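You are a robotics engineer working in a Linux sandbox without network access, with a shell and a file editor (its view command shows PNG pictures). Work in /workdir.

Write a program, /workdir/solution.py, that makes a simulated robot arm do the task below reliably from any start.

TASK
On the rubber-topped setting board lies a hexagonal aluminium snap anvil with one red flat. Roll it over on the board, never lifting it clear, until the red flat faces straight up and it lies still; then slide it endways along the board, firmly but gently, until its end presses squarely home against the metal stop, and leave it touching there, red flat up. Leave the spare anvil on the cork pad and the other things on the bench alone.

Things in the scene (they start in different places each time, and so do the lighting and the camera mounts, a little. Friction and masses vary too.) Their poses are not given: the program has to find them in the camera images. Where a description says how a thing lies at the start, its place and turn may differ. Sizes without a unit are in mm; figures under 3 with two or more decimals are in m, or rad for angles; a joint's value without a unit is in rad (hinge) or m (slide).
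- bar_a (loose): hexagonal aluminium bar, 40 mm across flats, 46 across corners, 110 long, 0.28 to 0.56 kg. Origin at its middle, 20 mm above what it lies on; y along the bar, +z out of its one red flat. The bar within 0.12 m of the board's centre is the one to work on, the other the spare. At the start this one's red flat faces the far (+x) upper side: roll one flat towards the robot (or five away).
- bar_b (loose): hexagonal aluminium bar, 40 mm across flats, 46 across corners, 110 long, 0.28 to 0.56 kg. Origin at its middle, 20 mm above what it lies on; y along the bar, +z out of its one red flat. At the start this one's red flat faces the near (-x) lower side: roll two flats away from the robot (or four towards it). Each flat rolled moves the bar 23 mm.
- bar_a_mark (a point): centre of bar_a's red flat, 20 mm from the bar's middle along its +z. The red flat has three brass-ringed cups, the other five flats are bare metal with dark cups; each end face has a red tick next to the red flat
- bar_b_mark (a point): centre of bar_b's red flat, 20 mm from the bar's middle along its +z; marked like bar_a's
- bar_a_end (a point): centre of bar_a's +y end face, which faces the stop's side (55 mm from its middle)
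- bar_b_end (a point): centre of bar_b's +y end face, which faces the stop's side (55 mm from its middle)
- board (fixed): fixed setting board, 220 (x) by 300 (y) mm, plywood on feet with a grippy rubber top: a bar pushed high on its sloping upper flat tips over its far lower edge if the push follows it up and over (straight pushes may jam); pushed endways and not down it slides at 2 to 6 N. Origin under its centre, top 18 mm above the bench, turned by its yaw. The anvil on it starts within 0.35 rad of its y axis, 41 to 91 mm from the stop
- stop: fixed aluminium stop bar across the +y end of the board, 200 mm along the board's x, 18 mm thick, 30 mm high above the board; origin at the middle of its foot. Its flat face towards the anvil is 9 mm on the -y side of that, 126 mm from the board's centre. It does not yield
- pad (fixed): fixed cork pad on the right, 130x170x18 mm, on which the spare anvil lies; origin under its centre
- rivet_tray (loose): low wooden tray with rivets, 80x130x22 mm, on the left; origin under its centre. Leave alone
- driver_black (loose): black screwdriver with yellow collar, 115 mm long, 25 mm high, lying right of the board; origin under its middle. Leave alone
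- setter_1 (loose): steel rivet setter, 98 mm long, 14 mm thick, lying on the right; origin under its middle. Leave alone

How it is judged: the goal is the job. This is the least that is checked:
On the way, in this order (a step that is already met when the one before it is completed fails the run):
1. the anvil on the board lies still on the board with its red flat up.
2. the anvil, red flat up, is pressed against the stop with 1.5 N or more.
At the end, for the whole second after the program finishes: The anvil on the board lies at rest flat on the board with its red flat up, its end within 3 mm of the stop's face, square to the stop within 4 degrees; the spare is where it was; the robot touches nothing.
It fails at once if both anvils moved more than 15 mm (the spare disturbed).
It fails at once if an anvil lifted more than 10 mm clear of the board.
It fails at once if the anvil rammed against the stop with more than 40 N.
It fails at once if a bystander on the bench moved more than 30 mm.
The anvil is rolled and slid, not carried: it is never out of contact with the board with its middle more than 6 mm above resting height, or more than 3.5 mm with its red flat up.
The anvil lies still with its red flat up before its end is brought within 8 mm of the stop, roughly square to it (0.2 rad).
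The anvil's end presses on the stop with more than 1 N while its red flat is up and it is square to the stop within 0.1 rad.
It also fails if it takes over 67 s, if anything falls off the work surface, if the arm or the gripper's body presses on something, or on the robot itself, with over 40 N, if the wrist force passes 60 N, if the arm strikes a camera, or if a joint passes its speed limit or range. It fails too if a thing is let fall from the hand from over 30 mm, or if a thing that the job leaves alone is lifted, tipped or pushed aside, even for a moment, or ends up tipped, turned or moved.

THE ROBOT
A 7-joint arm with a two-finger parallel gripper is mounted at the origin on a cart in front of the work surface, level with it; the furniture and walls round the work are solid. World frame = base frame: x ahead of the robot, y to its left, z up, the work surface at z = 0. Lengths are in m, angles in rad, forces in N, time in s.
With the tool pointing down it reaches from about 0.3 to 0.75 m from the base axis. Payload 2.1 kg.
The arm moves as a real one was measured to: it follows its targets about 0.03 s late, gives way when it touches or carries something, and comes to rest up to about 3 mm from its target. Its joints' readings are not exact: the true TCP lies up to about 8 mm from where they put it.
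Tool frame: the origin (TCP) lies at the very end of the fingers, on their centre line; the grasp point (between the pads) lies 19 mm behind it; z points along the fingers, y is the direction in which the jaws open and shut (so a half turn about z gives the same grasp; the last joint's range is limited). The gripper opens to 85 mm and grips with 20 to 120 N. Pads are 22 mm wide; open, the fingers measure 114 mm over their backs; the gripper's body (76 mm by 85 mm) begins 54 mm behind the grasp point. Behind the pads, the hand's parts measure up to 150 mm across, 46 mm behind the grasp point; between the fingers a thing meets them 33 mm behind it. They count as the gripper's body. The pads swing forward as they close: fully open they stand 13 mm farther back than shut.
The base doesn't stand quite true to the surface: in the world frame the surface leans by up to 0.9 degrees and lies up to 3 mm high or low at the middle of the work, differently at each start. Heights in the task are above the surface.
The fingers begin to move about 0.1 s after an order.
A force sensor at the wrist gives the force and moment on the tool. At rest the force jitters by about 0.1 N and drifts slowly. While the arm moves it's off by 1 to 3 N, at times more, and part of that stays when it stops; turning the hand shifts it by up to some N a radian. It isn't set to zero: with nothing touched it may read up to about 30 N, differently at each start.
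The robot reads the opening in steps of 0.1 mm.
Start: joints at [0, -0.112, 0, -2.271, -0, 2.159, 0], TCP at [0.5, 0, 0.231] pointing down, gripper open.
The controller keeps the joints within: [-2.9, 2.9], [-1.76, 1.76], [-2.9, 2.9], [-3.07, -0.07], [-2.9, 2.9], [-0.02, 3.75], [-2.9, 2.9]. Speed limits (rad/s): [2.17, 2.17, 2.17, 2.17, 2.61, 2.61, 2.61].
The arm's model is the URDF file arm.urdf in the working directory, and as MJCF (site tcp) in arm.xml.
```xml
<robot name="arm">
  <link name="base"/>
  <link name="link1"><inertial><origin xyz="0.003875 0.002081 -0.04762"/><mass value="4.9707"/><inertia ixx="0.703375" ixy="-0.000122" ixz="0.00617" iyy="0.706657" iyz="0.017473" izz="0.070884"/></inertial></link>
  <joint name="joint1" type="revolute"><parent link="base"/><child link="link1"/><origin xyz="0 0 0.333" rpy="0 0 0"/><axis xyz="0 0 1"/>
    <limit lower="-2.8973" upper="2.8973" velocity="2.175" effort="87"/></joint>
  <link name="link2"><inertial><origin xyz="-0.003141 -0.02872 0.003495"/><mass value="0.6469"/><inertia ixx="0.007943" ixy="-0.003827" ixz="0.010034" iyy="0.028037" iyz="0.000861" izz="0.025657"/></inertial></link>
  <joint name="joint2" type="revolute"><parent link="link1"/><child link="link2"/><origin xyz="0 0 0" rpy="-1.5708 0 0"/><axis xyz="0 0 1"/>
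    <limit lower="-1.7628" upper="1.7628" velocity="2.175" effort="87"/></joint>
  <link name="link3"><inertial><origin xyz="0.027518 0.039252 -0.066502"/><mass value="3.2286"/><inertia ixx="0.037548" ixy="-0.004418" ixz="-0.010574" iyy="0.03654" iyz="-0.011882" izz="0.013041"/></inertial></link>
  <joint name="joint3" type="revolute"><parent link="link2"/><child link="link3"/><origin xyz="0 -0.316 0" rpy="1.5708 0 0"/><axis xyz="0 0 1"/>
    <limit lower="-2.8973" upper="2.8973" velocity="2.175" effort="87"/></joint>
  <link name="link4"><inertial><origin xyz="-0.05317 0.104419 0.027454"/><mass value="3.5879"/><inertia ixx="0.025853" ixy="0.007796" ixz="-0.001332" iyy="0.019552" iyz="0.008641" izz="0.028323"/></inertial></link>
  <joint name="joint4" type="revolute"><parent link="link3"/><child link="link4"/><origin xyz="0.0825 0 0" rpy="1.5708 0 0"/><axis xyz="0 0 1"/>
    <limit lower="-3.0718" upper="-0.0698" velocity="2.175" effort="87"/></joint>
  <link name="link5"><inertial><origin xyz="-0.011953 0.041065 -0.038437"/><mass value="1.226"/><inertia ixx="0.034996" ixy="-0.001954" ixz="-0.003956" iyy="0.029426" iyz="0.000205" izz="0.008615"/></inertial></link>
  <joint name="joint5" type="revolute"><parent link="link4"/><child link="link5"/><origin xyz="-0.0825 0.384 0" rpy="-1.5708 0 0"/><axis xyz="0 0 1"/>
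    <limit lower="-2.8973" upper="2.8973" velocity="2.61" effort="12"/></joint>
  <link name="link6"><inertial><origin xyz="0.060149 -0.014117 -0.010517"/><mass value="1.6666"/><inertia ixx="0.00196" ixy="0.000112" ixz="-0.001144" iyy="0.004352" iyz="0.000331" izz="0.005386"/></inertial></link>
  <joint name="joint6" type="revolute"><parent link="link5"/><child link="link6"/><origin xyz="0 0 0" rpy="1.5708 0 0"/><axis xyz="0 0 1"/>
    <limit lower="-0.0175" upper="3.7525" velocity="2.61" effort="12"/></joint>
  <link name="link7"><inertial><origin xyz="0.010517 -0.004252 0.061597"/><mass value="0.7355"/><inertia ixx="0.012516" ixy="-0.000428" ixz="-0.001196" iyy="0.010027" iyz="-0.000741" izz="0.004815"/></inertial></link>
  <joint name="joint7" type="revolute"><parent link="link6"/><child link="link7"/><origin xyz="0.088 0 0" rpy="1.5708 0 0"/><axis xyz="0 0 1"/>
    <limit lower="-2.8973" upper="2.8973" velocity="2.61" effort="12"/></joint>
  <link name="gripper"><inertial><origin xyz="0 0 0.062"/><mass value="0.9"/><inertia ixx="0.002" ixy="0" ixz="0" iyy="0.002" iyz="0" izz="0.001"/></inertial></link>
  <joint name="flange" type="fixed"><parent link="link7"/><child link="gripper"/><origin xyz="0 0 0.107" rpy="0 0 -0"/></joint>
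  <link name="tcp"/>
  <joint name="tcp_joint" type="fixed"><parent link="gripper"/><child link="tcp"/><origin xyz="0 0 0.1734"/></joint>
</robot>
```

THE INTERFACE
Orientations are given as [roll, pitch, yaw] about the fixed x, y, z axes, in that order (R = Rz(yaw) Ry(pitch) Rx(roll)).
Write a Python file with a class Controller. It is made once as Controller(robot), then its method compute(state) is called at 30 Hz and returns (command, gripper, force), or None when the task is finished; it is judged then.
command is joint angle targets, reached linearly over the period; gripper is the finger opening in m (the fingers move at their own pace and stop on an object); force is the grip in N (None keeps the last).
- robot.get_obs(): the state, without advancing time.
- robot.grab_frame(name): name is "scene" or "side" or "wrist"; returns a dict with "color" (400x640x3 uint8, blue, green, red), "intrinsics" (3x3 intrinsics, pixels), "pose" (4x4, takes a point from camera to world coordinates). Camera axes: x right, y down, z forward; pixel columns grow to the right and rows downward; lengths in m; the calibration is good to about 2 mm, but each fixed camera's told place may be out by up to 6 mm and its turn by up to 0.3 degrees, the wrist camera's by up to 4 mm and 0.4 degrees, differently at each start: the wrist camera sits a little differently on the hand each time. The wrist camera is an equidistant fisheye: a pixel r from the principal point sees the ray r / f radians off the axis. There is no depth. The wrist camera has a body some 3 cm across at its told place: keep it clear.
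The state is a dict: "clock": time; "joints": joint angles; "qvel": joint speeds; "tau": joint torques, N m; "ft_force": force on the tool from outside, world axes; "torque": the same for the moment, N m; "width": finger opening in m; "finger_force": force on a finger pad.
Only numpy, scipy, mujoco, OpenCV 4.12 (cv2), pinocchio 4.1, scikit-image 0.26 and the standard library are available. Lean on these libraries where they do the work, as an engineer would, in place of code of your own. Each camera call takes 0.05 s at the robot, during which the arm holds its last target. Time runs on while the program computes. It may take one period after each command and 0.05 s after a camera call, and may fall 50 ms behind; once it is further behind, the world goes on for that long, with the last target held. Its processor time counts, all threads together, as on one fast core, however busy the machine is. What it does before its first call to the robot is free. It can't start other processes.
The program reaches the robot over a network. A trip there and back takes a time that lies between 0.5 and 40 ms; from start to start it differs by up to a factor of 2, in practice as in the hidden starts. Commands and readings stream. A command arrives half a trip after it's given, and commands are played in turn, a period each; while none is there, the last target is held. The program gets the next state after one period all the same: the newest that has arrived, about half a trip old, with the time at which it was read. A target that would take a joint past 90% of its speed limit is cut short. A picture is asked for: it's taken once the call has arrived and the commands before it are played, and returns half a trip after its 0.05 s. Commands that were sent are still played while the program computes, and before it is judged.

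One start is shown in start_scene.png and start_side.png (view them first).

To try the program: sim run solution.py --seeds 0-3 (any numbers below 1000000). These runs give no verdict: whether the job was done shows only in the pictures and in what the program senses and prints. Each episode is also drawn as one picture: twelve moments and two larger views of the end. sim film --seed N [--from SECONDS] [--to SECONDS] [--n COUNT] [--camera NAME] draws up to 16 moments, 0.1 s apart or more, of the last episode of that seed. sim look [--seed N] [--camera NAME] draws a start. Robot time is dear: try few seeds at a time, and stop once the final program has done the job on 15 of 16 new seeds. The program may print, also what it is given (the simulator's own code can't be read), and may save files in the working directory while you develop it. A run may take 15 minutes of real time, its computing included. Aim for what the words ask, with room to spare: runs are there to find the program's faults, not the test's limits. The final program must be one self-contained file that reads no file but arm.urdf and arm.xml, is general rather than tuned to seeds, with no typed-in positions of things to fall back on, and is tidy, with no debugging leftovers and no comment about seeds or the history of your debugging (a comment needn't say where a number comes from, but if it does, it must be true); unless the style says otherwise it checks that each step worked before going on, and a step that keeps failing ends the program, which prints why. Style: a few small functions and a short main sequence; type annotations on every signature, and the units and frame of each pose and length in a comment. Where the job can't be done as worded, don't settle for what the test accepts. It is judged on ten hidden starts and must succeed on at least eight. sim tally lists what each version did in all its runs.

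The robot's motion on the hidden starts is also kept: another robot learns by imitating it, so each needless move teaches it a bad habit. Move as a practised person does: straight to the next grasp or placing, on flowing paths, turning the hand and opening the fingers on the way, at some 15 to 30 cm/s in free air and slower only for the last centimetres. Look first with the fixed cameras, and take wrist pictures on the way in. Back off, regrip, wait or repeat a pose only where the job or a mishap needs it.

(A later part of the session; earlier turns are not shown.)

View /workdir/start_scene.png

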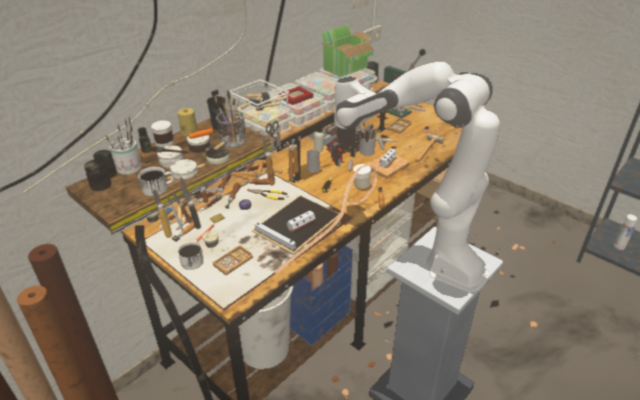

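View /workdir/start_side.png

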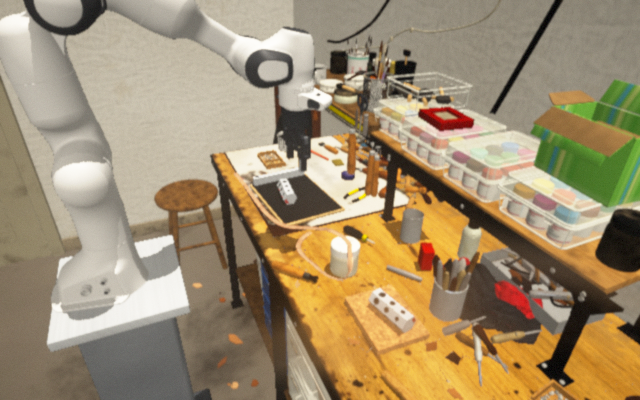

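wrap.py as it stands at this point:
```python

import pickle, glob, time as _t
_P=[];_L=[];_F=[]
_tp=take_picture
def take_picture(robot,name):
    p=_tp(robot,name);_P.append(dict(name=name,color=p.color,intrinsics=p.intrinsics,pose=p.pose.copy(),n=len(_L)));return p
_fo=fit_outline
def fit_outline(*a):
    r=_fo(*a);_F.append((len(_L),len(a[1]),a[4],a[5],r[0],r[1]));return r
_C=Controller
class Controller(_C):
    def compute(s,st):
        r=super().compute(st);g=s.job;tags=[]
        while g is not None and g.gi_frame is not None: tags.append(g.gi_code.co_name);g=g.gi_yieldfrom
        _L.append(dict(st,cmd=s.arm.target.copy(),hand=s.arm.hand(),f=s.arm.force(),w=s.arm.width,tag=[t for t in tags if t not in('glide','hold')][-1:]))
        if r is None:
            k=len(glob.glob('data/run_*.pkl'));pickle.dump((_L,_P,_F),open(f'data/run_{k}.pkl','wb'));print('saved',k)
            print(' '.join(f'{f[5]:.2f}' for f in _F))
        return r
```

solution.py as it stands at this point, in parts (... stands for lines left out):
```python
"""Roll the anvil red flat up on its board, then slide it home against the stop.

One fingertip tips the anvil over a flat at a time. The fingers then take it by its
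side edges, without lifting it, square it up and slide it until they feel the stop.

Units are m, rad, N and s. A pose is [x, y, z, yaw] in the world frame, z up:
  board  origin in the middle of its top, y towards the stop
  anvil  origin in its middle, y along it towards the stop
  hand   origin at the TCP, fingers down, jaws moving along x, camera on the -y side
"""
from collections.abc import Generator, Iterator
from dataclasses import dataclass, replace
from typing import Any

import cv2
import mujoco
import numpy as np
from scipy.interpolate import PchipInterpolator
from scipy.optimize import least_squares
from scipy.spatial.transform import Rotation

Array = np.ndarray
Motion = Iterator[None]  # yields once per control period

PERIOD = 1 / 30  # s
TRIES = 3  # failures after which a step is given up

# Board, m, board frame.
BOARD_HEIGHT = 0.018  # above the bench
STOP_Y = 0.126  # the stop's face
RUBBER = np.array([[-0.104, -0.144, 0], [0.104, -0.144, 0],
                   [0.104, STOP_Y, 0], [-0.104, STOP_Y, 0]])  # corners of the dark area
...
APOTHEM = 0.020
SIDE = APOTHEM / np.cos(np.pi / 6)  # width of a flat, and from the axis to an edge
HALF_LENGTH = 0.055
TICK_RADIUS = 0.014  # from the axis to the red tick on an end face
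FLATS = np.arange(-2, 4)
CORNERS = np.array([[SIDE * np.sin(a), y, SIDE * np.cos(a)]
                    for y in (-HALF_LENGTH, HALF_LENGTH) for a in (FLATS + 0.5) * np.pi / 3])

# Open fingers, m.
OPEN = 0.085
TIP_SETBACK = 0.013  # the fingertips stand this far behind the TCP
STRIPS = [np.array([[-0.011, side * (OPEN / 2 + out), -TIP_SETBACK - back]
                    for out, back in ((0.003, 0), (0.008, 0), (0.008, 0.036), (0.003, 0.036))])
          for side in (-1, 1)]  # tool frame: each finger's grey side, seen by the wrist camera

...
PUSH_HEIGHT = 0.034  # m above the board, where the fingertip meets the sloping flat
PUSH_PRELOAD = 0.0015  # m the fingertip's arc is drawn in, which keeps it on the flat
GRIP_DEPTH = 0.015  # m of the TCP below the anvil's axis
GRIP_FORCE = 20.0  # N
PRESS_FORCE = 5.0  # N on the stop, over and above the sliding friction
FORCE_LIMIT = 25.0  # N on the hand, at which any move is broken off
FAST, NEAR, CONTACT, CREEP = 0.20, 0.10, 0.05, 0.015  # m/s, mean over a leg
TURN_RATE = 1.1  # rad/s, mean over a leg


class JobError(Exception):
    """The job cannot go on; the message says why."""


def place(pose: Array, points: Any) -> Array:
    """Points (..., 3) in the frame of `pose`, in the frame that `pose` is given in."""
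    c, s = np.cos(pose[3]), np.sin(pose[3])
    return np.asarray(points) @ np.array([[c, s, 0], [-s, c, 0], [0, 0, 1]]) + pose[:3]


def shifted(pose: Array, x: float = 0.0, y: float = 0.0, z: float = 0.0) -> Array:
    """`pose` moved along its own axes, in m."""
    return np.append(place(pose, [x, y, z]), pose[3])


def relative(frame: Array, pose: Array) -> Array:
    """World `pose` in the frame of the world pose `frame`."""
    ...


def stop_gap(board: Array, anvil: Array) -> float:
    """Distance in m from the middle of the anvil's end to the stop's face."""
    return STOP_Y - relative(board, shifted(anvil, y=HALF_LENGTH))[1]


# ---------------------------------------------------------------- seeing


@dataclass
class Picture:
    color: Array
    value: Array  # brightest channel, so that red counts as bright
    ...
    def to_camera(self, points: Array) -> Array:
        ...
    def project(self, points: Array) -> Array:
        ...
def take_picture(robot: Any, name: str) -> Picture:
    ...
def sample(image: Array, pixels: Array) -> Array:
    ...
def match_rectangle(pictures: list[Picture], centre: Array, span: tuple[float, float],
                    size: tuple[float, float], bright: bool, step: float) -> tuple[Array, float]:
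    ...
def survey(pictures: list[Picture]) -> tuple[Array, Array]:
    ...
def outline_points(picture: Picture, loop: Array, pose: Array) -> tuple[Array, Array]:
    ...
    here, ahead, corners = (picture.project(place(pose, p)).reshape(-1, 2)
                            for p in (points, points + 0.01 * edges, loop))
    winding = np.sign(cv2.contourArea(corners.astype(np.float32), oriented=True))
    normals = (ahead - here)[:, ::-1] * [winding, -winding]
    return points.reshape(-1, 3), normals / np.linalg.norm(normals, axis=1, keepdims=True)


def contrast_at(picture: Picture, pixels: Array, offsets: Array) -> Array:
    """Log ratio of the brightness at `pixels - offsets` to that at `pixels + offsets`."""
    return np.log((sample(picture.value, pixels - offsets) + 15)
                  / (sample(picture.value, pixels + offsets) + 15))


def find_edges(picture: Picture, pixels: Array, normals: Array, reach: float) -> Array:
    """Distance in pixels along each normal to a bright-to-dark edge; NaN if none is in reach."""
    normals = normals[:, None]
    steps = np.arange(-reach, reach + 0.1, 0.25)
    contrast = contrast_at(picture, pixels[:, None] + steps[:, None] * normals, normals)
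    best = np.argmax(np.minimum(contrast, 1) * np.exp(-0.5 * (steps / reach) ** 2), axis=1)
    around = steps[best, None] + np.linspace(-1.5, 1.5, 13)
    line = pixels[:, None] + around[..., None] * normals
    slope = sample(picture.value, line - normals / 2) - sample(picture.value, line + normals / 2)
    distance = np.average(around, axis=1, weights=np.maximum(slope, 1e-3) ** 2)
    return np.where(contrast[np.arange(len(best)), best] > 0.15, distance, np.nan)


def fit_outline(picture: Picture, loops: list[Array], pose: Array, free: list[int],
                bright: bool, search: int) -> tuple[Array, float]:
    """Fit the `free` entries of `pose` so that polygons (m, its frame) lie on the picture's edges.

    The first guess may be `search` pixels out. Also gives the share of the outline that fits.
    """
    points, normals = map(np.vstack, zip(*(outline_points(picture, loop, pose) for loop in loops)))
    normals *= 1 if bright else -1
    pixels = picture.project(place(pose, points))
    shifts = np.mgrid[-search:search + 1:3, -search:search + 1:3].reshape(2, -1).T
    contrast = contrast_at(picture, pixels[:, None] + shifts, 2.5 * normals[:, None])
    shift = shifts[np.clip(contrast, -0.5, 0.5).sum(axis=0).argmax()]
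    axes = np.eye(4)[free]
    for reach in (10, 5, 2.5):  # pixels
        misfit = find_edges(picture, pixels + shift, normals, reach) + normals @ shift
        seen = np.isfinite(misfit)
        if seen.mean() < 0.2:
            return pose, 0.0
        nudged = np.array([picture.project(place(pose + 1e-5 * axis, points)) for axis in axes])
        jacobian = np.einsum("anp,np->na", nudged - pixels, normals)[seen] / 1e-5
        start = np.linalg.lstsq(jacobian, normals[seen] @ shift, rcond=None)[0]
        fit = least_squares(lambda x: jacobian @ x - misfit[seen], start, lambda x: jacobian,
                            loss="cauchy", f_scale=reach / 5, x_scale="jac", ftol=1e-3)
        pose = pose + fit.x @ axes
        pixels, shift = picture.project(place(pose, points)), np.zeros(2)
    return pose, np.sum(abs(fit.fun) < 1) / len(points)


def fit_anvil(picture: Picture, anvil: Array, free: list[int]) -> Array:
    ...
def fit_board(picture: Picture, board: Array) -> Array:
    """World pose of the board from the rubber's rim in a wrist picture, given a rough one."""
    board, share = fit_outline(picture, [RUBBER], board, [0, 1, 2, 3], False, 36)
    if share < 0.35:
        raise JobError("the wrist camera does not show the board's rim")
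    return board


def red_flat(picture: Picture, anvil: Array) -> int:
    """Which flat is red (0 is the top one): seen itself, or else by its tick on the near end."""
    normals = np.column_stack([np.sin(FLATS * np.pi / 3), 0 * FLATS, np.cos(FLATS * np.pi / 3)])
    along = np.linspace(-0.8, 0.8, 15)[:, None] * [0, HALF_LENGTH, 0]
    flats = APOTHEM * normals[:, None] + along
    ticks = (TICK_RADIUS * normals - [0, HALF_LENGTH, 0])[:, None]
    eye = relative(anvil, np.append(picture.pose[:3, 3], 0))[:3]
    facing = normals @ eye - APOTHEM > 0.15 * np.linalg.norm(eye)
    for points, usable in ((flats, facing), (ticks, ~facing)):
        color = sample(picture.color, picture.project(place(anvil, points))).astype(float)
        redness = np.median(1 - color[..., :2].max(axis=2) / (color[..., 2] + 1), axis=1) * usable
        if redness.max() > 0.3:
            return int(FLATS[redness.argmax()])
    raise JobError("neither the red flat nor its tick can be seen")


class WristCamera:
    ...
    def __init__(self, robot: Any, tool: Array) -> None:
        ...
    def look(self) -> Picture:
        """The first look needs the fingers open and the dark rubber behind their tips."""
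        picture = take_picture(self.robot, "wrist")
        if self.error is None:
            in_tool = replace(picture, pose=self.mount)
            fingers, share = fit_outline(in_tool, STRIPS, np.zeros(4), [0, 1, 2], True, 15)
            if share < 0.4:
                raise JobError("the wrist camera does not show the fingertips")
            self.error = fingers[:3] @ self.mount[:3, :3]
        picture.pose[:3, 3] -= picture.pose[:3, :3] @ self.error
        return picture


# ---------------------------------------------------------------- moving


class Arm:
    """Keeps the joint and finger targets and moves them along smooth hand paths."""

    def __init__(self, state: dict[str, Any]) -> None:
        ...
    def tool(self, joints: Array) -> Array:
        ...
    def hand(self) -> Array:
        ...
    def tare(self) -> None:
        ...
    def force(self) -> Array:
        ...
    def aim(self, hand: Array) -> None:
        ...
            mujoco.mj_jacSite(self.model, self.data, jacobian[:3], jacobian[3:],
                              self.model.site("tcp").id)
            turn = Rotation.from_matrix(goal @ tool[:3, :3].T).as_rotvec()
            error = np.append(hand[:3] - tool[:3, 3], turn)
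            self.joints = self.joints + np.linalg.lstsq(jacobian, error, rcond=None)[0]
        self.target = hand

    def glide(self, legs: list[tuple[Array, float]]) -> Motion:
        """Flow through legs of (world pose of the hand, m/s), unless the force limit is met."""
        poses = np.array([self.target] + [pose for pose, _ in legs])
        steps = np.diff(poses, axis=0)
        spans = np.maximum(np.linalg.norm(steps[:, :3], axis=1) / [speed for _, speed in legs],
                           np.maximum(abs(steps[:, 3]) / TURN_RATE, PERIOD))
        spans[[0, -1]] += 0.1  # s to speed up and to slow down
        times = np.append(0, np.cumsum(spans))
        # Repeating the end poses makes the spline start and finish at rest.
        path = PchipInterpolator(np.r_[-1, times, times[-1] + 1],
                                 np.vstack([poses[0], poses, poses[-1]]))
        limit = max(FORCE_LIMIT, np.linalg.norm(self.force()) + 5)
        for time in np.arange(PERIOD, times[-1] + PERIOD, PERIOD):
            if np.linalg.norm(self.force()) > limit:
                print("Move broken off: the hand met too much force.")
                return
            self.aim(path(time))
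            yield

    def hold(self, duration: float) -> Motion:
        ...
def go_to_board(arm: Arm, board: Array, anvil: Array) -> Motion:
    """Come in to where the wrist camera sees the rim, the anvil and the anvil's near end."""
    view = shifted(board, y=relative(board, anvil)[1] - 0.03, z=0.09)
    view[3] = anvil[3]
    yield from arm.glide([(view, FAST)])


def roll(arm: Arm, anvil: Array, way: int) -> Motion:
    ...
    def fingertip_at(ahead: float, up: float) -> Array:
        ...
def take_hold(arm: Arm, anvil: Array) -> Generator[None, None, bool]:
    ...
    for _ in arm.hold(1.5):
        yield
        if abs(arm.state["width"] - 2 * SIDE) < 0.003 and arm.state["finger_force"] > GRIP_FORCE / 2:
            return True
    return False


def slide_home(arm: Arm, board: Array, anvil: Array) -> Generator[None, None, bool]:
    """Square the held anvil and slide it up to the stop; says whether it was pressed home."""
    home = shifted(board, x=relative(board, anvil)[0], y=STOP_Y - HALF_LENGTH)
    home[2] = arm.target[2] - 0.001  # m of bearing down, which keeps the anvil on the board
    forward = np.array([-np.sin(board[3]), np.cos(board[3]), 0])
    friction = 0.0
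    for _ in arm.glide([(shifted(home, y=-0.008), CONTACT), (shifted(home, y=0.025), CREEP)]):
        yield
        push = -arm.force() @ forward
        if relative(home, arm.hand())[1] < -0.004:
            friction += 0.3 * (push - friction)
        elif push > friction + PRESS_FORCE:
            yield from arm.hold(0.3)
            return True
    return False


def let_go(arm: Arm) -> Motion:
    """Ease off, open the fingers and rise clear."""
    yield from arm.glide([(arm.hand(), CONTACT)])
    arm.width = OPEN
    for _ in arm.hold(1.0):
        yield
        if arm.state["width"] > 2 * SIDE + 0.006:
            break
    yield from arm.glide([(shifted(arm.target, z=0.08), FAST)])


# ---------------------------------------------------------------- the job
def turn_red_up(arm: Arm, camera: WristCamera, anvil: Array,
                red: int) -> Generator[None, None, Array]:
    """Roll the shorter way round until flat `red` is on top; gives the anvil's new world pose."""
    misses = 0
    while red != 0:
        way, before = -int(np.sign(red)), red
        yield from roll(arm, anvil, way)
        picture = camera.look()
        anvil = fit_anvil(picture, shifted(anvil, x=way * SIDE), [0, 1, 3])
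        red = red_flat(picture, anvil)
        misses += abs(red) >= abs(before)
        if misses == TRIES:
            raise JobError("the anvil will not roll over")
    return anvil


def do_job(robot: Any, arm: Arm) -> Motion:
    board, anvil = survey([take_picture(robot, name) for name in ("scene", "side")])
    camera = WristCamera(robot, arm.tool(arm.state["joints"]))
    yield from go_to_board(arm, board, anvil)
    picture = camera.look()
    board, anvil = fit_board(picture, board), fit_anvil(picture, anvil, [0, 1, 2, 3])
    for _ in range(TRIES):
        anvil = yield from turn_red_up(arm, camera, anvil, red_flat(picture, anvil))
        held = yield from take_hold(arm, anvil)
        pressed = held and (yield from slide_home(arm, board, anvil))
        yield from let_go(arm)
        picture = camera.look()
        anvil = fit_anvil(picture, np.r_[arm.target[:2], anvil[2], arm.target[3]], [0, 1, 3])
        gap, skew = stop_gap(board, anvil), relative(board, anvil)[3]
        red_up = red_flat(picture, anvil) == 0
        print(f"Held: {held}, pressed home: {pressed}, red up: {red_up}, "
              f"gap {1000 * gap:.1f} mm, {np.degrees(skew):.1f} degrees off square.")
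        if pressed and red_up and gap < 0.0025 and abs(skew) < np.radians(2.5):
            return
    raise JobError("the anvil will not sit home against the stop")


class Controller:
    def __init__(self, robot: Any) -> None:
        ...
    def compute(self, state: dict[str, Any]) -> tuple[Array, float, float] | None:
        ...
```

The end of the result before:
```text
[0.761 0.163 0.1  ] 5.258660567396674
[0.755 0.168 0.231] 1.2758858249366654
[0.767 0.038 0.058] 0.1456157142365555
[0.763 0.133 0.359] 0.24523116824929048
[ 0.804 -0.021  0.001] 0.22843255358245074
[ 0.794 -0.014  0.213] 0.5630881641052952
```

```bash
cd /workdir; cp solution.py v1.py; cat > ed.py <<'E'
s=open('solution.py').read()
def rep(a,b):
    global s
    assert s.count(a)==1,a
    s=s.replace(a,b)
def between(a,b,new):
    global s
    i=s.index(a);j=s.index(b,i);s=s[:i]+new+s[j:]
rep('One fingertip tips the anvil over a flat at a time. The fingers then take it by its\nside edges,','The shut fingertips tip the anvil over a flat at a time. The fingers then take it by its\nside edges,')
rep('from scipy.interpolate import PchipInterpolator\n','from scipy.interpolate import make_interp_spline\nfrom scipy.ndimage import gaussian_filter1d\n')
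rep('Motion = Iterator[None]  # yields once per control period\n','Motion = Iterator[None]  # yields once per control period\nLeg = tuple[Array, float, float]  # world pose of the hand, speed in m/s, finger opening in m\n')
between('# Open fingers, m.','class JobError','''# Fingers.
OPEN, ASTRIDE, SHUT = 0.085, 0.066, 0.0  # openings, m
TIP_THICKNESS = 0.008  # m
FINGER_DELAY, FINGER_SPEED = 0.1, 0.14  # s, m/s
STRIPS = [np.array([[-0.011, side * (OPEN / 2 + out), -0.013 - back]
                    for out, back in ((0.003, 0), (0.008, 0), (0.008, 0.036), (0.003, 0.036))])
          for side in (-1, 1)]  # m, tool frame: the open fingers' grey sides that face the camera

# Handling.
PUSH_HEIGHT = 0.034  # m above the board, where the fingertips meet the sloping flat
PUSH_PRELOAD = 0.0015  # m that their arc is drawn in, which keeps them on the flat
GRIP_DEPTH = 0.015  # m of the TCP below the anvil's axis
GRIP_FORCE = 20.0  # N
PRESS_FORCE = 7.0  # N on the stop, over and above the sliding friction
FORCE_LIMIT = 25.0  # N on the hand, at which any move is broken off
FAST, NEAR, CONTACT, CREEP = 0.22, 0.09, 0.055, 0.018  # m/s
TURN_LENGTH = 0.15  # m of travel that take as long as turning the hand by 1 rad
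BLEND = 0.08  # s, standard deviation of the smoothing that rounds a path's corners


''')
between('def contrast_at','def find_edges','''def contrast_at(picture: Picture, pixels: Array, normals: Array, depths: tuple[float, ...]) -> Array:
    """Log ratio of the brightness just behind `pixels` to the most found at `depths` pixels ahead."""
    behind = sample(picture.value, pixels - depths[0] * normals)
    ahead = np.max([sample(picture.value, pixels + depth * normals) for depth in depths], axis=0)
    return np.log((behind + 15) / (ahead + 15))


''')
rep('steps[:, None] * normals, normals)','steps[:, None] * normals, normals, (1,))')
rep('2.5 * normals[:, None])','normals[:, None], (2.5, 9, 16))')
rep('''    board, share = fit_outline(picture, [RUBBER], board, [0, 1, 2, 3], False, 36)
    if share < 0.35:''','''    for _ in range(2):  # the second search starts from a better yaw and height
        board, share = fit_outline(picture, [RUBBER], board, [0, 1, 2, 3], False, 36)
    if share < 0.45:''')
between('    def glide(','    def hold(','''    def glide(self, legs: list[Leg]) -> Generator[None, None, bool]:
        """Flow through the legs; says False if the force limit broke the move off.

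        The fingers get their order as a leg begins, and it lasts as long as they need.
        """
        poses, speeds, widths = map(np.array, zip(*legs))
        poses = np.vstack([self.target, poses])
        steps = np.diff(poses, axis=0)
        travel = np.maximum(np.linalg.norm(steps[:, :3], axis=1), TURN_LENGTH * abs(steps[:, 3]))
        strokes = abs(np.diff(widths, prepend=self.state["width"]))
        finger_times = (strokes > 0.002) * (FINGER_DELAY + strokes / FINGER_SPEED)
        ends = np.cumsum(np.maximum(travel / speeds + 1e-6, finger_times))
        times = np.arange(-2 * BLEND, ends[-1] + 2 * BLEND + PERIOD, PERIOD).clip(0, ends[-1])
        path = gaussian_filter1d(make_interp_spline(np.append(0, ends), poses, k=1)(times),
                                 BLEND / PERIOD, axis=0, mode="nearest", truncate=2)
        limit = max(FORCE_LIMIT, np.linalg.norm(self.force()) + 5)
        for pose, width in zip(path, widths[np.searchsorted(ends, times)]):
            if np.linalg.norm(self.force()) > limit:
                print("Move broken off: the hand met too much force.")
                return False
            self.aim(pose)
            self.width = float(width)
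            yield
        return True

''')
rep('[(view, FAST)]','[(view, FAST, OPEN)]')
between('def roll(','def slide_home','''def roll(arm: Arm, anvil: Array, way: int, width_after: float) -> Motion:
    """Tip the anvil over by one flat, along its +x (way = 1) or -x (way = -1).

    The fingertips meet the trailing upper flat and follow it round the leading bottom edge.
    """

    def tips_at(ahead: float, up: float) -> Array:
        """World pose of the hand with the fingertips' front so far (m) from that bottom edge."""
        return shifted(anvil, x=way * (SIDE / 2 + ahead - TIP_THICKNESS), z=up - APOTHEM)

    touch = -SIDE - (2 * APOTHEM - PUSH_HEIGHT) * np.tan(np.pi / 6)
    radius = np.hypot(touch, PUSH_HEIGHT) - PUSH_PRELOAD
    angles = np.linspace(-np.arccos(PUSH_HEIGHT / radius),
                         np.arctan2(touch, PUSH_HEIGHT) + np.radians(56), 10)
    arc = [tips_at(radius * np.sin(angle), radius * np.cos(angle)) for angle in angles]
    arm.tare()
    finished = yield from arm.glide([(tips_at(touch - 0.007, 2 * APOTHEM + 0.010), FAST, SHUT),
                                     (tips_at(touch - 0.007, PUSH_HEIGHT), CONTACT, SHUT),
                                     *((pose, CONTACT, SHUT) for pose in arc),
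                                     (shifted(arc[-1], z=0.006), CONTACT, SHUT),
                                     (shifted(arc[-1], z=0.014), NEAR, width_after)])
    if not finished:
        yield from arm.glide([(shifted(arm.hand(), z=0.02), NEAR, SHUT)])


def take_hold(arm: Arm, anvil: Array) -> Generator[None, None, bool]:
    """Straddle the anvil and close on its side edges; says whether it is held."""
    arm.tare()
    if not (yield from arm.glide([(shifted(anvil, z=APOTHEM + 0.005), FAST, ASTRIDE),
                                  (shifted(anvil, z=-GRIP_DEPTH), NEAR, ASTRIDE)])):
        return False
    arm.width = SHUT
    for _ in arm.hold(1.5):
        yield
        if abs(arm.state["width"] - 2 * SIDE) < 0.003 and arm.state["finger_force"] > GRIP_FORCE / 2:
            return True
    return False


''')
rep('''    for _ in arm.glide([(shifted(home, y=-0.008), CONTACT), (shifted(home, y=0.025), CREEP)]):''','''    for _ in arm.glide([(shifted(home, y=-0.006), CONTACT, SHUT),
                        (shifted(home, y=0.035), CREEP, SHUT)]):''')
rep('strokes = abs(np.diff(widths, prepend=self.state["width"]))','strokes = abs(np.diff(widths, prepend=self.width))')
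rep('(strokes > 0.002) *','(strokes > 0) *')
between('def let_go','# ------------------','''def let_go(arm: Arm) -> Motion:
    """Open the fingers while easing off, and rise clear."""
    here = arm.hand()
    yield from arm.glide([(here, CONTACT, ASTRIDE), (shifted(here, z=0.075), FAST, OPEN)])


''')
rep('roll(arm, anvil, way)\n','roll(arm, anvil, way, ASTRIDE if abs(red) == 1 else SHUT)\n')
# stroke of the first leg: from the real opening when the order changes
rep('strokes = abs(np.diff(widths, prepend=self.width))\n        finger_times = (strokes > 0) * (FINGER_DELAY + strokes / FINGER_SPEED)',
    'strokes = abs(np.diff(widths, prepend=self.state["width"]))\n        ordered = np.diff(widths, prepend=self.width) != 0\n        finger_times = ordered * (FINGER_DELAY + strokes / FINGER_SPEED)')
open('solution.py','w').write(s)
E
python ed.py
cat > t9.py <<'E'
import pickle,sys,glob,numpy as np,solution as S,cv2,time
np.set_printoptions(precision=1,suppress=True,linewidth=160)
cv2.setNumThreads(1);rng=np.random.default_rng(0)
class R:
    def grab_frame(s,n):return s.d.pop(0)
u=np.array([1e3,1e3,1e3,57.3])
for k in sys.argv[1:]:
    L,P,F=pickle.load(open(f'data/run_{k}.pkl','rb'));r=R();r.d=list(P)
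    b,a=S.survey([S.take_picture(r,n) for n in('scene','side')]);c=S.WristCamera(r,S.Arm(L[0]).tool(L[0]['joints']));t=time.process_time();p=c.look()
    b2=S.fit_board(p,b);a2=S.fit_anvil(p,a,[0,1,2,3]);t=time.process_time()-t;out=[]
    for fn,q,sg in((lambda g:S.fit_board(p,g),b2,[.018,.018,.008,.06]),(lambda g:S.fit_anvil(p,g,[0,1,2,3]),a2,[.02,.02,.008,.2])):
        bad=err=0
        for i in range(30):
            try: bad+=(abs((fn(q+rng.uniform(-1,1,4)*sg)-q)*u)>[1,1,1,.5]).any()
            except S.JobError: err+=1
        out.append((int(bad),err))
    print(k,'cam',c.error*1e3,'board',(b2-b)*u,'bar',(a2-a)*u,'rel',S.relative(b2,a2)*u,'wrong/refused',out,round(t,2))
E
python t9.py 0 1
```

```text
0 cam [-1.4  0.6  3.1] board [7.  0.2 4.  1.2] bar [ 8.3 -9.7  4.5 -2. ] rel [ 4.   7.3 20.5 -0.4] wrong/refused [(0, 7), (1, 0)] 0.06
Traceback (most recent call last):
  File "/workdir/t9.py", line 10, in <module>
    b2=S.fit_board(p,b);a2=S.fit_anvil(p,a,[0,1,2,3]);t=time.process_time()-t;out=[]
  File "/workdir/solution.py", line 239, in fit_board
    raise JobError("the wrist camera does not show the board's rim")
solution.JobError: the wrist camera does not show the board's rim
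```

```bash
cd /workdir; cat > t6.py <<'E'
import pickle,sys,numpy as np,solution as S,cv2
np.set_printoptions(precision=4,suppress=True,linewidth=160)
L,P,F=pickle.load(open(f'data/run_1.pkl','rb'))
class R:
    def grab_frame(s,n):return s.d.pop(0)
r=R();r.d=list(P)
b,a=S.survey([S.take_picture(r,n) for n in('scene','side')]);c=S.WristCamera(r,S.Arm(L[0]).tool(L[0]['joints']));p=c.look()
fe=S.find_edges;ims=[]
def dbg(pic,px,n,reach):
    d=fe(pic,px,n,reach);im=cv2.resize(pic.color,None,fx=2,fy=2)
    for u,m,x in zip(px,n,d):
        cv2.circle(im,np.int32(u*2),2,(255,0,0),-1)
        if np.isfinite(x):cv2.line(im,np.int32(u*2),np.int32((u+m*x)*2),(0,0,255),2)
    ims.append(im[:,300:1000]);return d
S.find_edges=dbg
for i in range(2):
    b,s=S.fit_outline(p,[S.RUBBER],b,[0,1,2,3],False,36);print(b,s)
cv2.imwrite('pics/z.png',np.vstack([np.hstack(ims[:3]),np.hstack(ims[3:])]))
E
python t6.py
```

View /workdir/pics/z.png

```text
[ 0.5911 -0.1069  0.0243  0.0442] 0.375
[ 0.5911 -0.1069  0.0243  0.0442] 0.0
Traceback (most recent call last):
  File "/workdir/t6.py", line 18, in <module>
    cv2.imwrite('pics/z.png',np.vstack([np.hstack(ims[:3]),np.hstack(ims[3:])]))
                             ~~~~~~~~~^^^^^^^^^^^^^^^^^^^^^^^^^^^^^^^^^^^^^^^^^
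ValueError: all the input array dimensions except for the concatenation axis must match exactly, but along dimension 1, the array at index 0 has size 2100 and the array at index 1 has size 700
```

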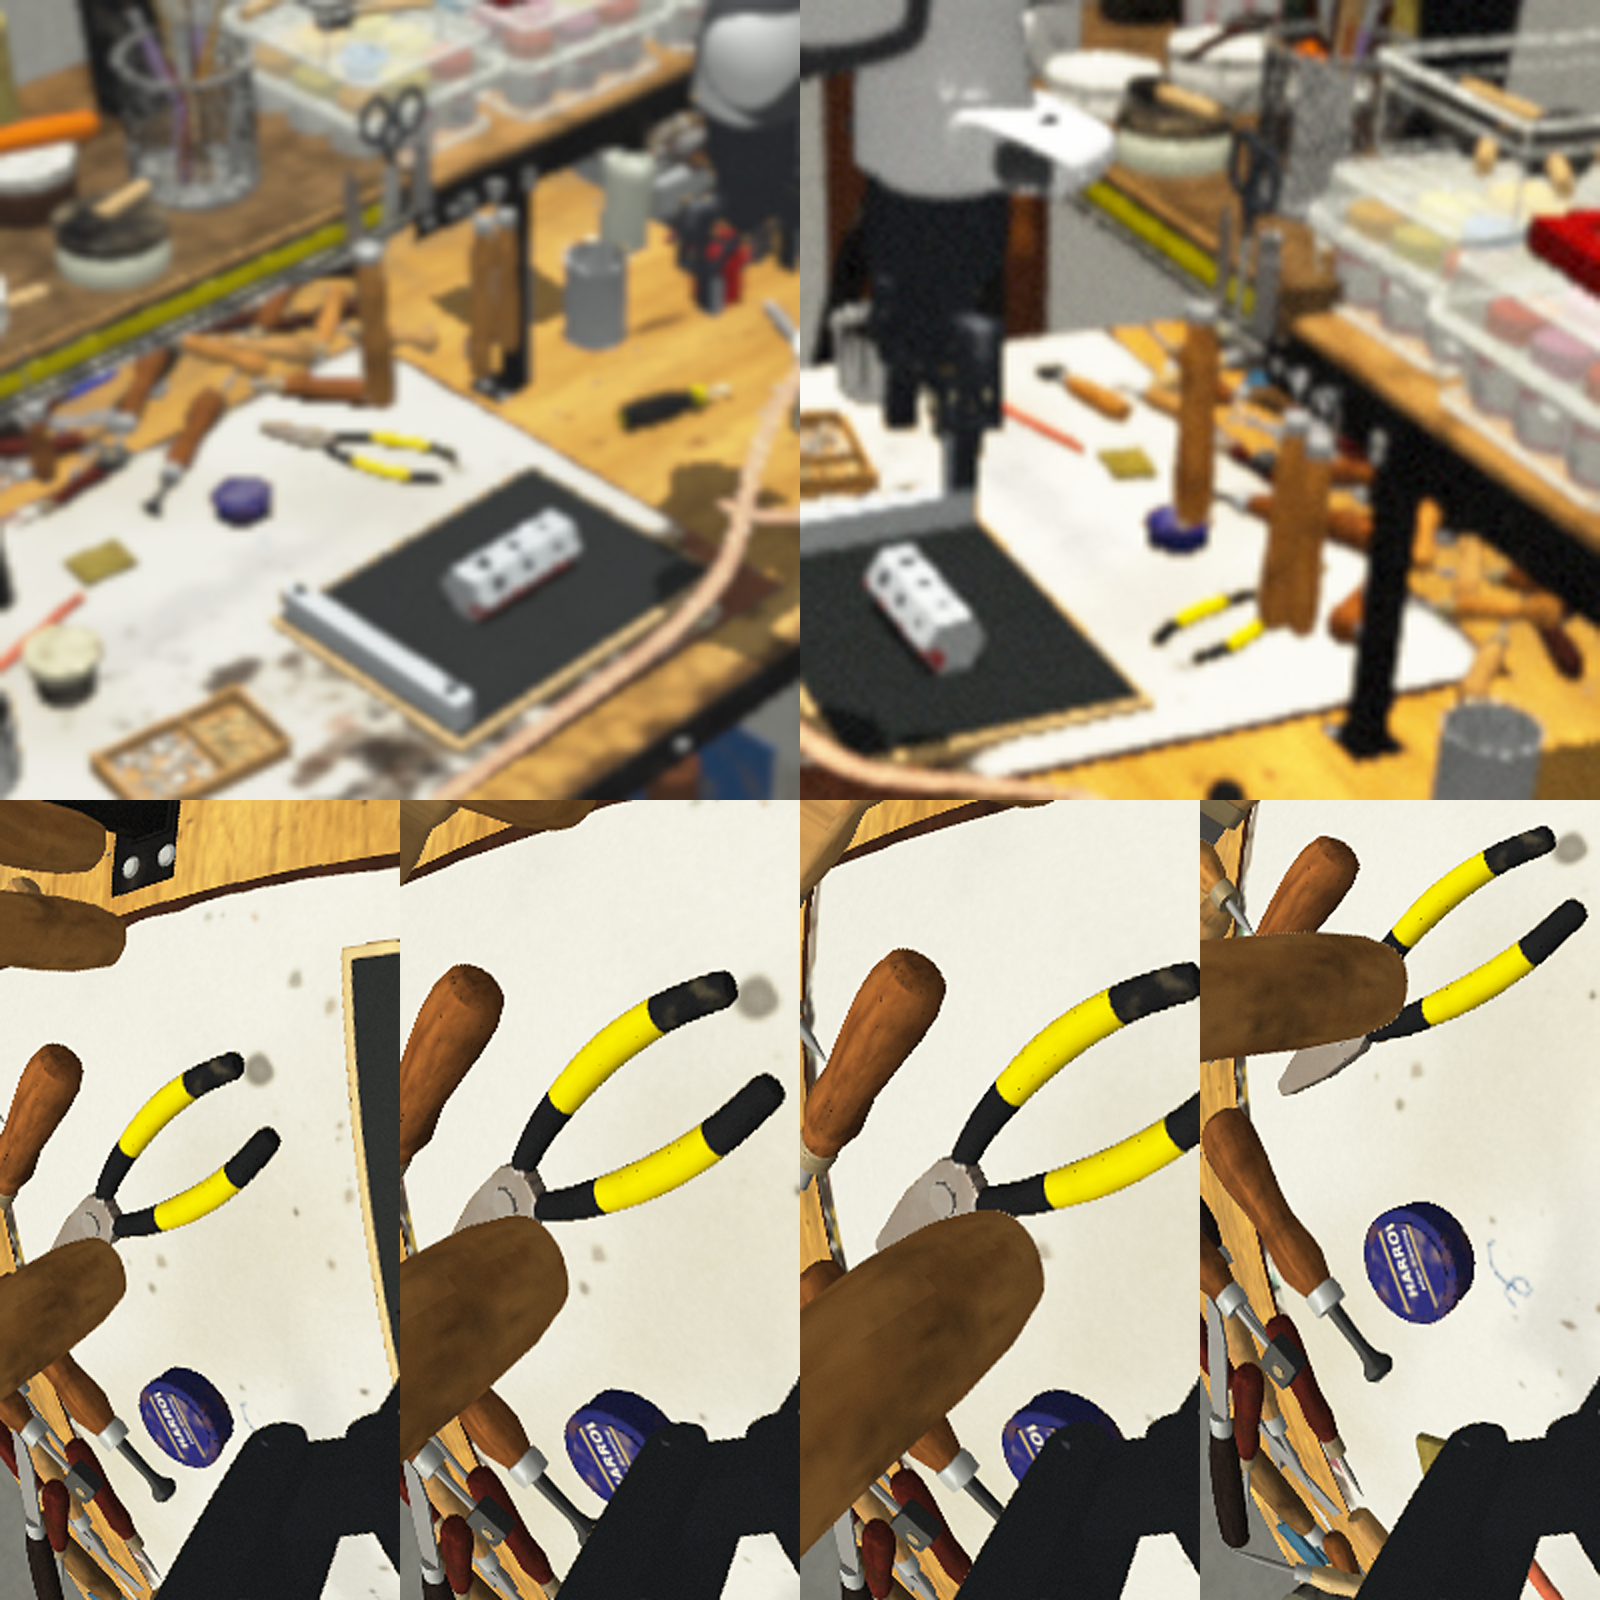

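```bash
cd /workdir; cat > edlib.py <<'E'
s=open('solution.py').read()
def rep(a,b):
    global s
    assert s.count(a)==1,a
    s=s.replace(a,b)
def between(a,b,new):
    global s
    i=s.index(a);j=s.index(b,i);s=s[:i]+new+s[j:]
def save(): open('solution.py','w').write(s)
E
cat > ed.py <<'E'
from edlib import *
between('def place(','def shifted','''def place(pose: Array, points: Any) -> Array:
    """Points (..., 3) in the frame of `pose` (..., 4), in the frame that `pose` is given in."""
    x, y, z = np.moveaxis(points, -1, 0)
    c, s = np.cos(pose[..., 3]), np.sin(pose[..., 3])
    return np.stack(np.broadcast_arrays(c * x - s * y, s * x + c * y, z), axis=-1) + pose[..., :3]


''')
between('def fit_outline','def red_flat','''def poses_around(pose: Array, spans: list[float], counts: list[int]) -> Array:
    """A grid of poses that reaches `spans` (m, m, m, rad) either way of `pose`."""
    axes = [np.linspace(-span, span, count) for span, count in zip(spans, counts)]
    return pose + np.array(np.meshgrid(*axes)).reshape(4, -1).T


def fit_outline(picture: Picture, loops: list[Array], guesses: Array, free: list[int],
                bright: bool) -> tuple[Array, float]:
    """The pose that lays polygons (m, its frame) on the picture's edges, and the share that fits.

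    The best of the `guesses` (n, 4) is taken and its `free` entries are refined.
    """
    outlines = [outline_points(picture, loop, guesses.mean(axis=0)) for loop in loops]
    points, normals = map(np.vstack, zip(*outlines))
    normals *= 1 if bright else -1
    contrast = contrast_at(picture, picture.project(place(guesses[:, None], points)), normals, (4, 12))
    pose = guesses[np.clip(contrast, -0.5, 0.5).sum(axis=1).argmax()]
    axes = np.eye(4)[free]
    for reach in (10, 5, 2.5):  # pixels
        pixels = picture.project(place(pose, points))
        misfit = find_edges(picture, pixels, normals, reach)
        seen = np.isfinite(misfit)
        if seen.mean() < 0.2:
            return pose, 0.0
        nudged = picture.project(place(pose + 1e-5 * axes[:, None], points))
        jacobian = np.einsum("anp,np->na", nudged - pixels, normals)[seen] / 1e-5
        fit = least_squares(lambda x: jacobian @ x - misfit[seen], np.zeros(len(free)),
                            lambda x: jacobian, loss="cauchy", f_scale=reach / 5, x_scale="jac")
        pose = pose + fit.x @ axes
    return pose, np.sum(abs(fit.fun) < 1) / len(points)


def fit_anvil(picture: Picture, anvil: Array, free: list[int]) -> Array:
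    """World pose of the anvil from its silhouette in a wrist picture, given a rough one."""
    guesses = poses_around(anvil, [0.027, 0.024, 0, 0.24], [13, 9, 1, 7])
    for _ in range(2):  # the second round has the silhouette as seen from the fitted pose
        rays = picture.to_camera(place(anvil, CORNERS))
        hull = cv2.convexHull((rays[:, :2] / rays[:, 2:]).astype(np.float32), returnPoints=False)
        anvil, share = fit_outline(picture, [CORNERS[hull.ravel()]], guesses, free, bright=True)
        guesses = anvil[None]
    if share < 0.45:
        raise JobError("the wrist camera does not show the anvil")
    return anvil


def fit_board(picture: Picture, board: Array, anvil: Array) -> Array:
    """World pose of the board under `anvil` from its rim in a wrist picture, given a rough one."""
    level = np.r_[board[:2], anvil[2] - APOTHEM, board[3]]
    guesses = poses_around(level, [0.028, 0.028, 0, 0.09], [15, 15, 1, 7])
    board, share = fit_outline(picture, [RUBBER], guesses, [0, 1, 2, 3], bright=False)
    if share < 0.45:
        raise JobError("the wrist camera does not show the board's rim")
    return board


''')
rep('''            fingers, share = fit_outline(in_tool, STRIPS, np.zeros(4), [0, 1, 2], True, 15)
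''','''            guesses = poses_around(np.zeros(4), [0.006, 0.006, 0.006, 0], [7, 7, 5, 1])
            fingers, share = fit_outline(in_tool, STRIPS, guesses, [0, 1, 2], bright=True)
''')
rep('''    board, anvil = fit_board(picture, board), fit_anvil(picture, anvil, [0, 1, 2, 3])
''','''    anvil = fit_anvil(picture, anvil, [0, 1, 2, 3])
    board = fit_board(picture, board, anvil)
''')
save()
E
python ed.py
sed -i 's/b2=S.fit_board(p,b);a2=S.fit_anvil(p,a,\[0,1,2,3\])/a2=S.fit_anvil(p,a,[0,1,2,3]);b2=S.fit_board(p,b,a2)/; s/S.fit_board(p,g)/S.fit_board(p,g,a2)/' t9.py
sed -i 's/def fit_outline(\*a):/def fit_outline(*a,**k):/; s/r=_fo(\*a);_F.append((len(_L),len(a\[1\]),a\[4\],a\[5\],/r=_fo(*a,**k);_F.append((len(_L),len(a[1]),k["bright"],len(a[2])-1,/' wrap.py
python t9.py 0 1
```

```text
0 cam [-1.4  0.6  3.1] board [7.  0.2 4.  1.2] bar [ 8.3 -9.7  4.5 -2. ] rel [ 3.9  7.3 20.6 -0.4] wrong/refused [(0, 0), (0, 0)] 0.15
Traceback (most recent call last):
  File "/workdir/t9.py", line 10, in <module>
    a2=S.fit_anvil(p,a,[0,1,2,3]);b2=S.fit_board(p,b,a2);t=time.process_time()-t;out=[]
                                     ~~~~~~~~~~~^^^^^^^^
  File "/workdir/solution.py", line 247, in fit_board
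    raise JobError("the wrist camera does not show the board's rim")
solution.JobError: the wrist camera does not show the board's rim
```

```bash
cd /workdir; cat > t6.py <<'E'
import pickle,sys,numpy as np,solution as S,cv2
np.set_printoptions(precision=4,suppress=True,linewidth=160)
L,P,F=pickle.load(open(f'data/run_1.pkl','rb'))
class R:
    def grab_frame(s,n):return s.d.pop(0)
r=R();r.d=list(P)
b,a=S.survey([S.take_picture(r,n) for n in('scene','side')]);c=S.WristCamera(r,S.Arm(L[0]).tool(L[0]['joints']));p=c.look()
a=S.fit_anvil(p,a,[0,1,2,3]);print(b,a)
fe=S.find_edges;ims=[]
def dbg(pic,px,n,reach):
    d=fe(pic,px,n,reach);im=cv2.resize(pic.color,None,fx=2,fy=2)
    for u,m,x in zip(px,n,d):
        cv2.circle(im,np.int32(u*2),2,(255,0,0),-1)
        if np.isfinite(x):cv2.line(im,np.int32(u*2),np.int32((u+m*x)*2),(0,0,255),2)
    ims.append(im[:,300:1000]);return d
S.find_edges=dbg
try: print(S.fit_board(p,b,a))
except S.JobError: pass
cv2.imwrite('pics/z.png',np.hstack(ims))
E
python t6.py
```

View /workdir/pics/z.png

```text
[0.5696 0.193  0.018  0.05  ] [0.5738 0.1909 0.0379 0.0185]
```

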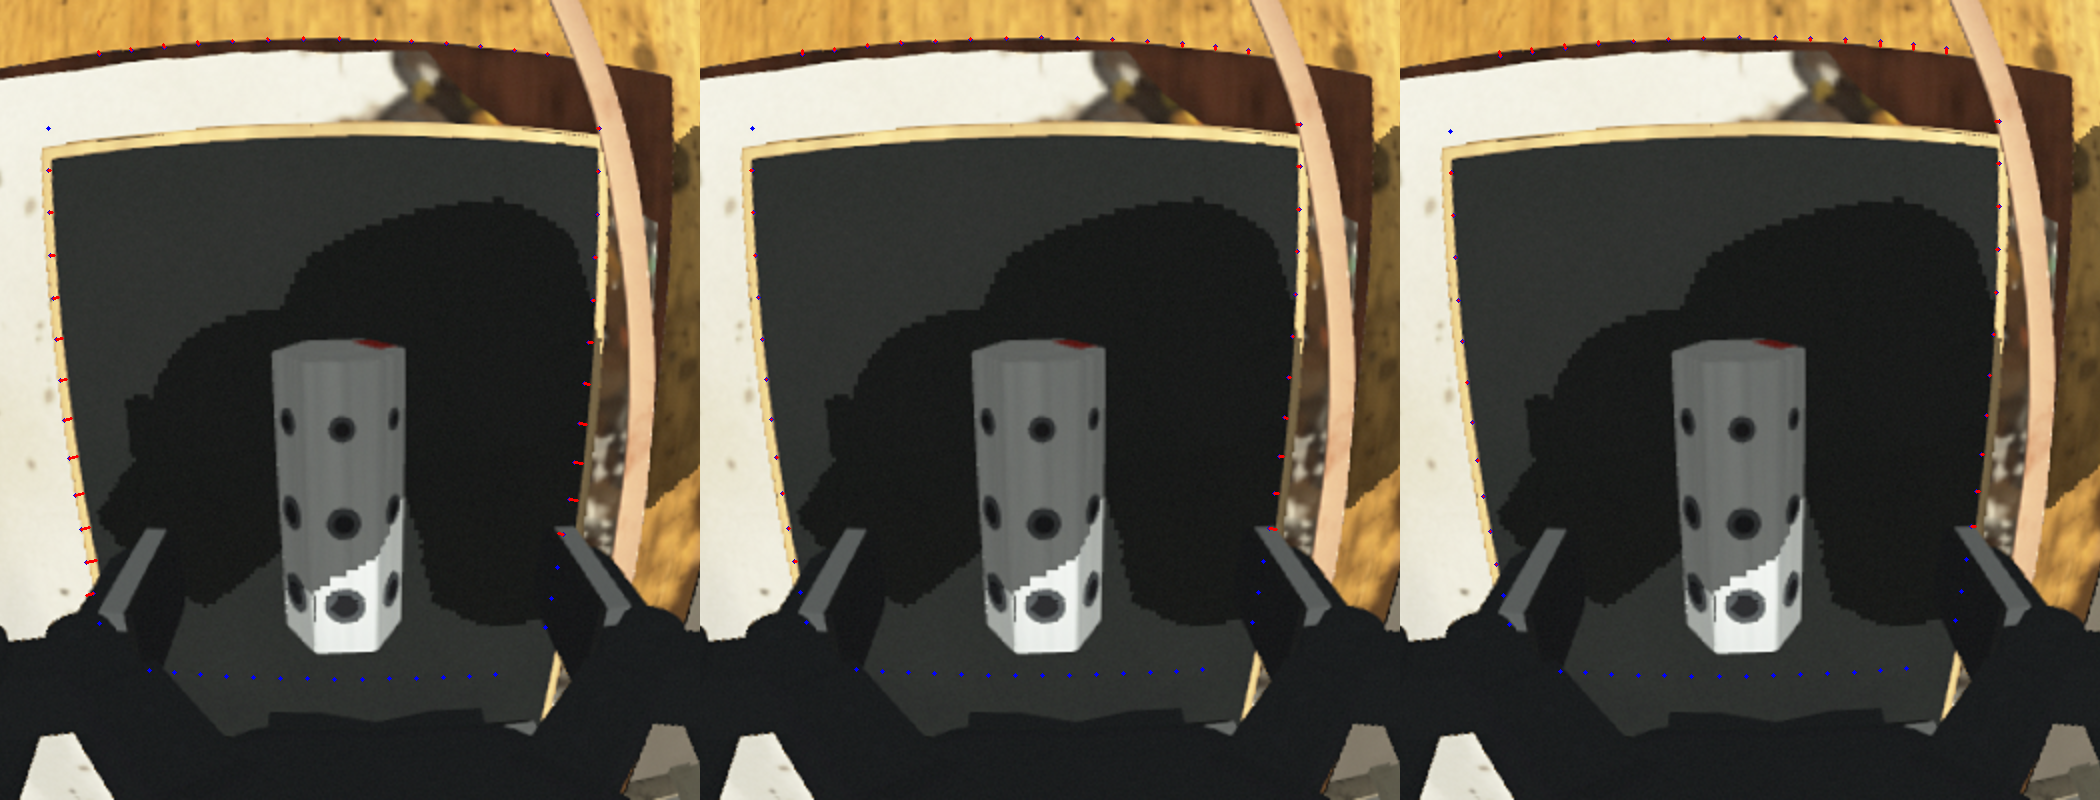

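```bash
cd /workdir; cat >> t6.py <<'E'
np.set_printoptions(precision=1,linewidth=200)
pts,n=S.outline_points(p,S.RUBBER,b)
for y in np.arange(.165,.215,.004):
    g=np.array([[.578,y,.0175,.012]])
    c=np.clip(S.contrast_at(p,p.project(S.place(g[:,None],pts)),-n,(4,12)),-.5,.5).reshape(14,4);print(round(y,3),c.sum(0),c[:,0])
E
python t6.py; grep -n "def contrast_at" -A6 solution.py
```

```text
[0.5696 0.193  0.018  0.05  ] [0.5738 0.1909 0.0379 0.0185]
0.165 [-0.5  4.5 -1.4  6. ] [ 0.  -0.1  0.  -0.  -0.  -0.1  0.  -0.  -0.1 -0.1 -0.  -0.1 -0.1 -0.1]
0.169 [ 1.4  4.5 -0.7  5.2] [ 0.5  0.5  0.5  0.5  0.5 -0.1 -0.  -0.1 -0.1 -0.  -0.  -0.1 -0.2 -0.5]
0.173 [-3.3  4.9 -0.3  4. ] [ 0.5  0.5  0.5 -0.  -0.3 -0.5 -0.5 -0.5 -0.5 -0.5 -0.5 -0.5 -0.5 -0.5]
0.177 [-0.7  4.5 -0.9  4.3] [-0.  -0.  -0.  -0.  -0.1  0.  -0.4 -0.1  0.   0.   0.  -0.   0.   0. ]
0.181 [ 0.1  4.5 -1.   5.1] [ 0.  -0.   0.   0.2 -0.1  0.  -0.1 -0.  -0.   0.  -0.  -0.  -0.   0. ]
0.185 [ 0.2  4.4 -1.   4.6] [ 0.   0.  -0.1  0.2  0.   0.  -0.  -0.   0.   0.   0.   0.   0.   0. ]
0.189 [-0.5  4.6 -2.8  4.4] [ 0.  -0.  -0.5 -0.   0.   0.  -0.  -0.  -0.   0.   0.   0.  -0.   0. ]
0.193 [-2.5  5.3 -4.   4.9] [-0.5 -0.5 -0.5 -0.5 -0.5  0.   0.   0.  -0.  -0.  -0.  -0.   0.  -0. ]
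0.197 [-1.3  3.9 -3.7  4.9] [-0.5 -0.5 -0.5 -0.5 -0.4  0.3  0.3  0.   0.   0.1  0.1 -0.   0.1  0.2]
0.201 [-3.   3.9 -5.1  4.9] [-0.5 -0.5 -0.4 -0.5 -0.5 -0.5 -0.1  0.   0.  -0.  -0.  -0.   0.  -0. ]
0.205 [ 7.   4.  -4.9  4.5] [0.5 0.5 0.5 0.5 0.5 0.5 0.5 0.5 0.5 0.5 0.5 0.5 0.5 0.5]
0.209 [ 3.6  4.9 -4.   4.9] [ 0.3  0.3  0.4  0.  -0.1 -0.   0.3  0.3  0.2  0.5  0.5  0.2  0.2  0.5]
0.213 [-0.3  3.4 -2.2  4.9] [-0.  -0.   0.  -0.  -0.  -0.  -0.  -0.  -0.  -0.  -0.1 -0.  -0.  -0. ]
176:def contrast_at(picture: Picture, pixels: Array, normals: Array, depths: tuple[float, ...]) -> Array:
177-    """Log ratio of the brightness just behind `pixels` to the most found at `depths` pixels ahead."""
178-    behind = sample(picture.value, pixels - depths[0] * normals)
179-    ahead = np.max([sample(picture.value, pixels + depth * normals) for depth in depths], axis=0)
180-    return np.log((behind + 15) / (ahead + 15))
181-
182-
```

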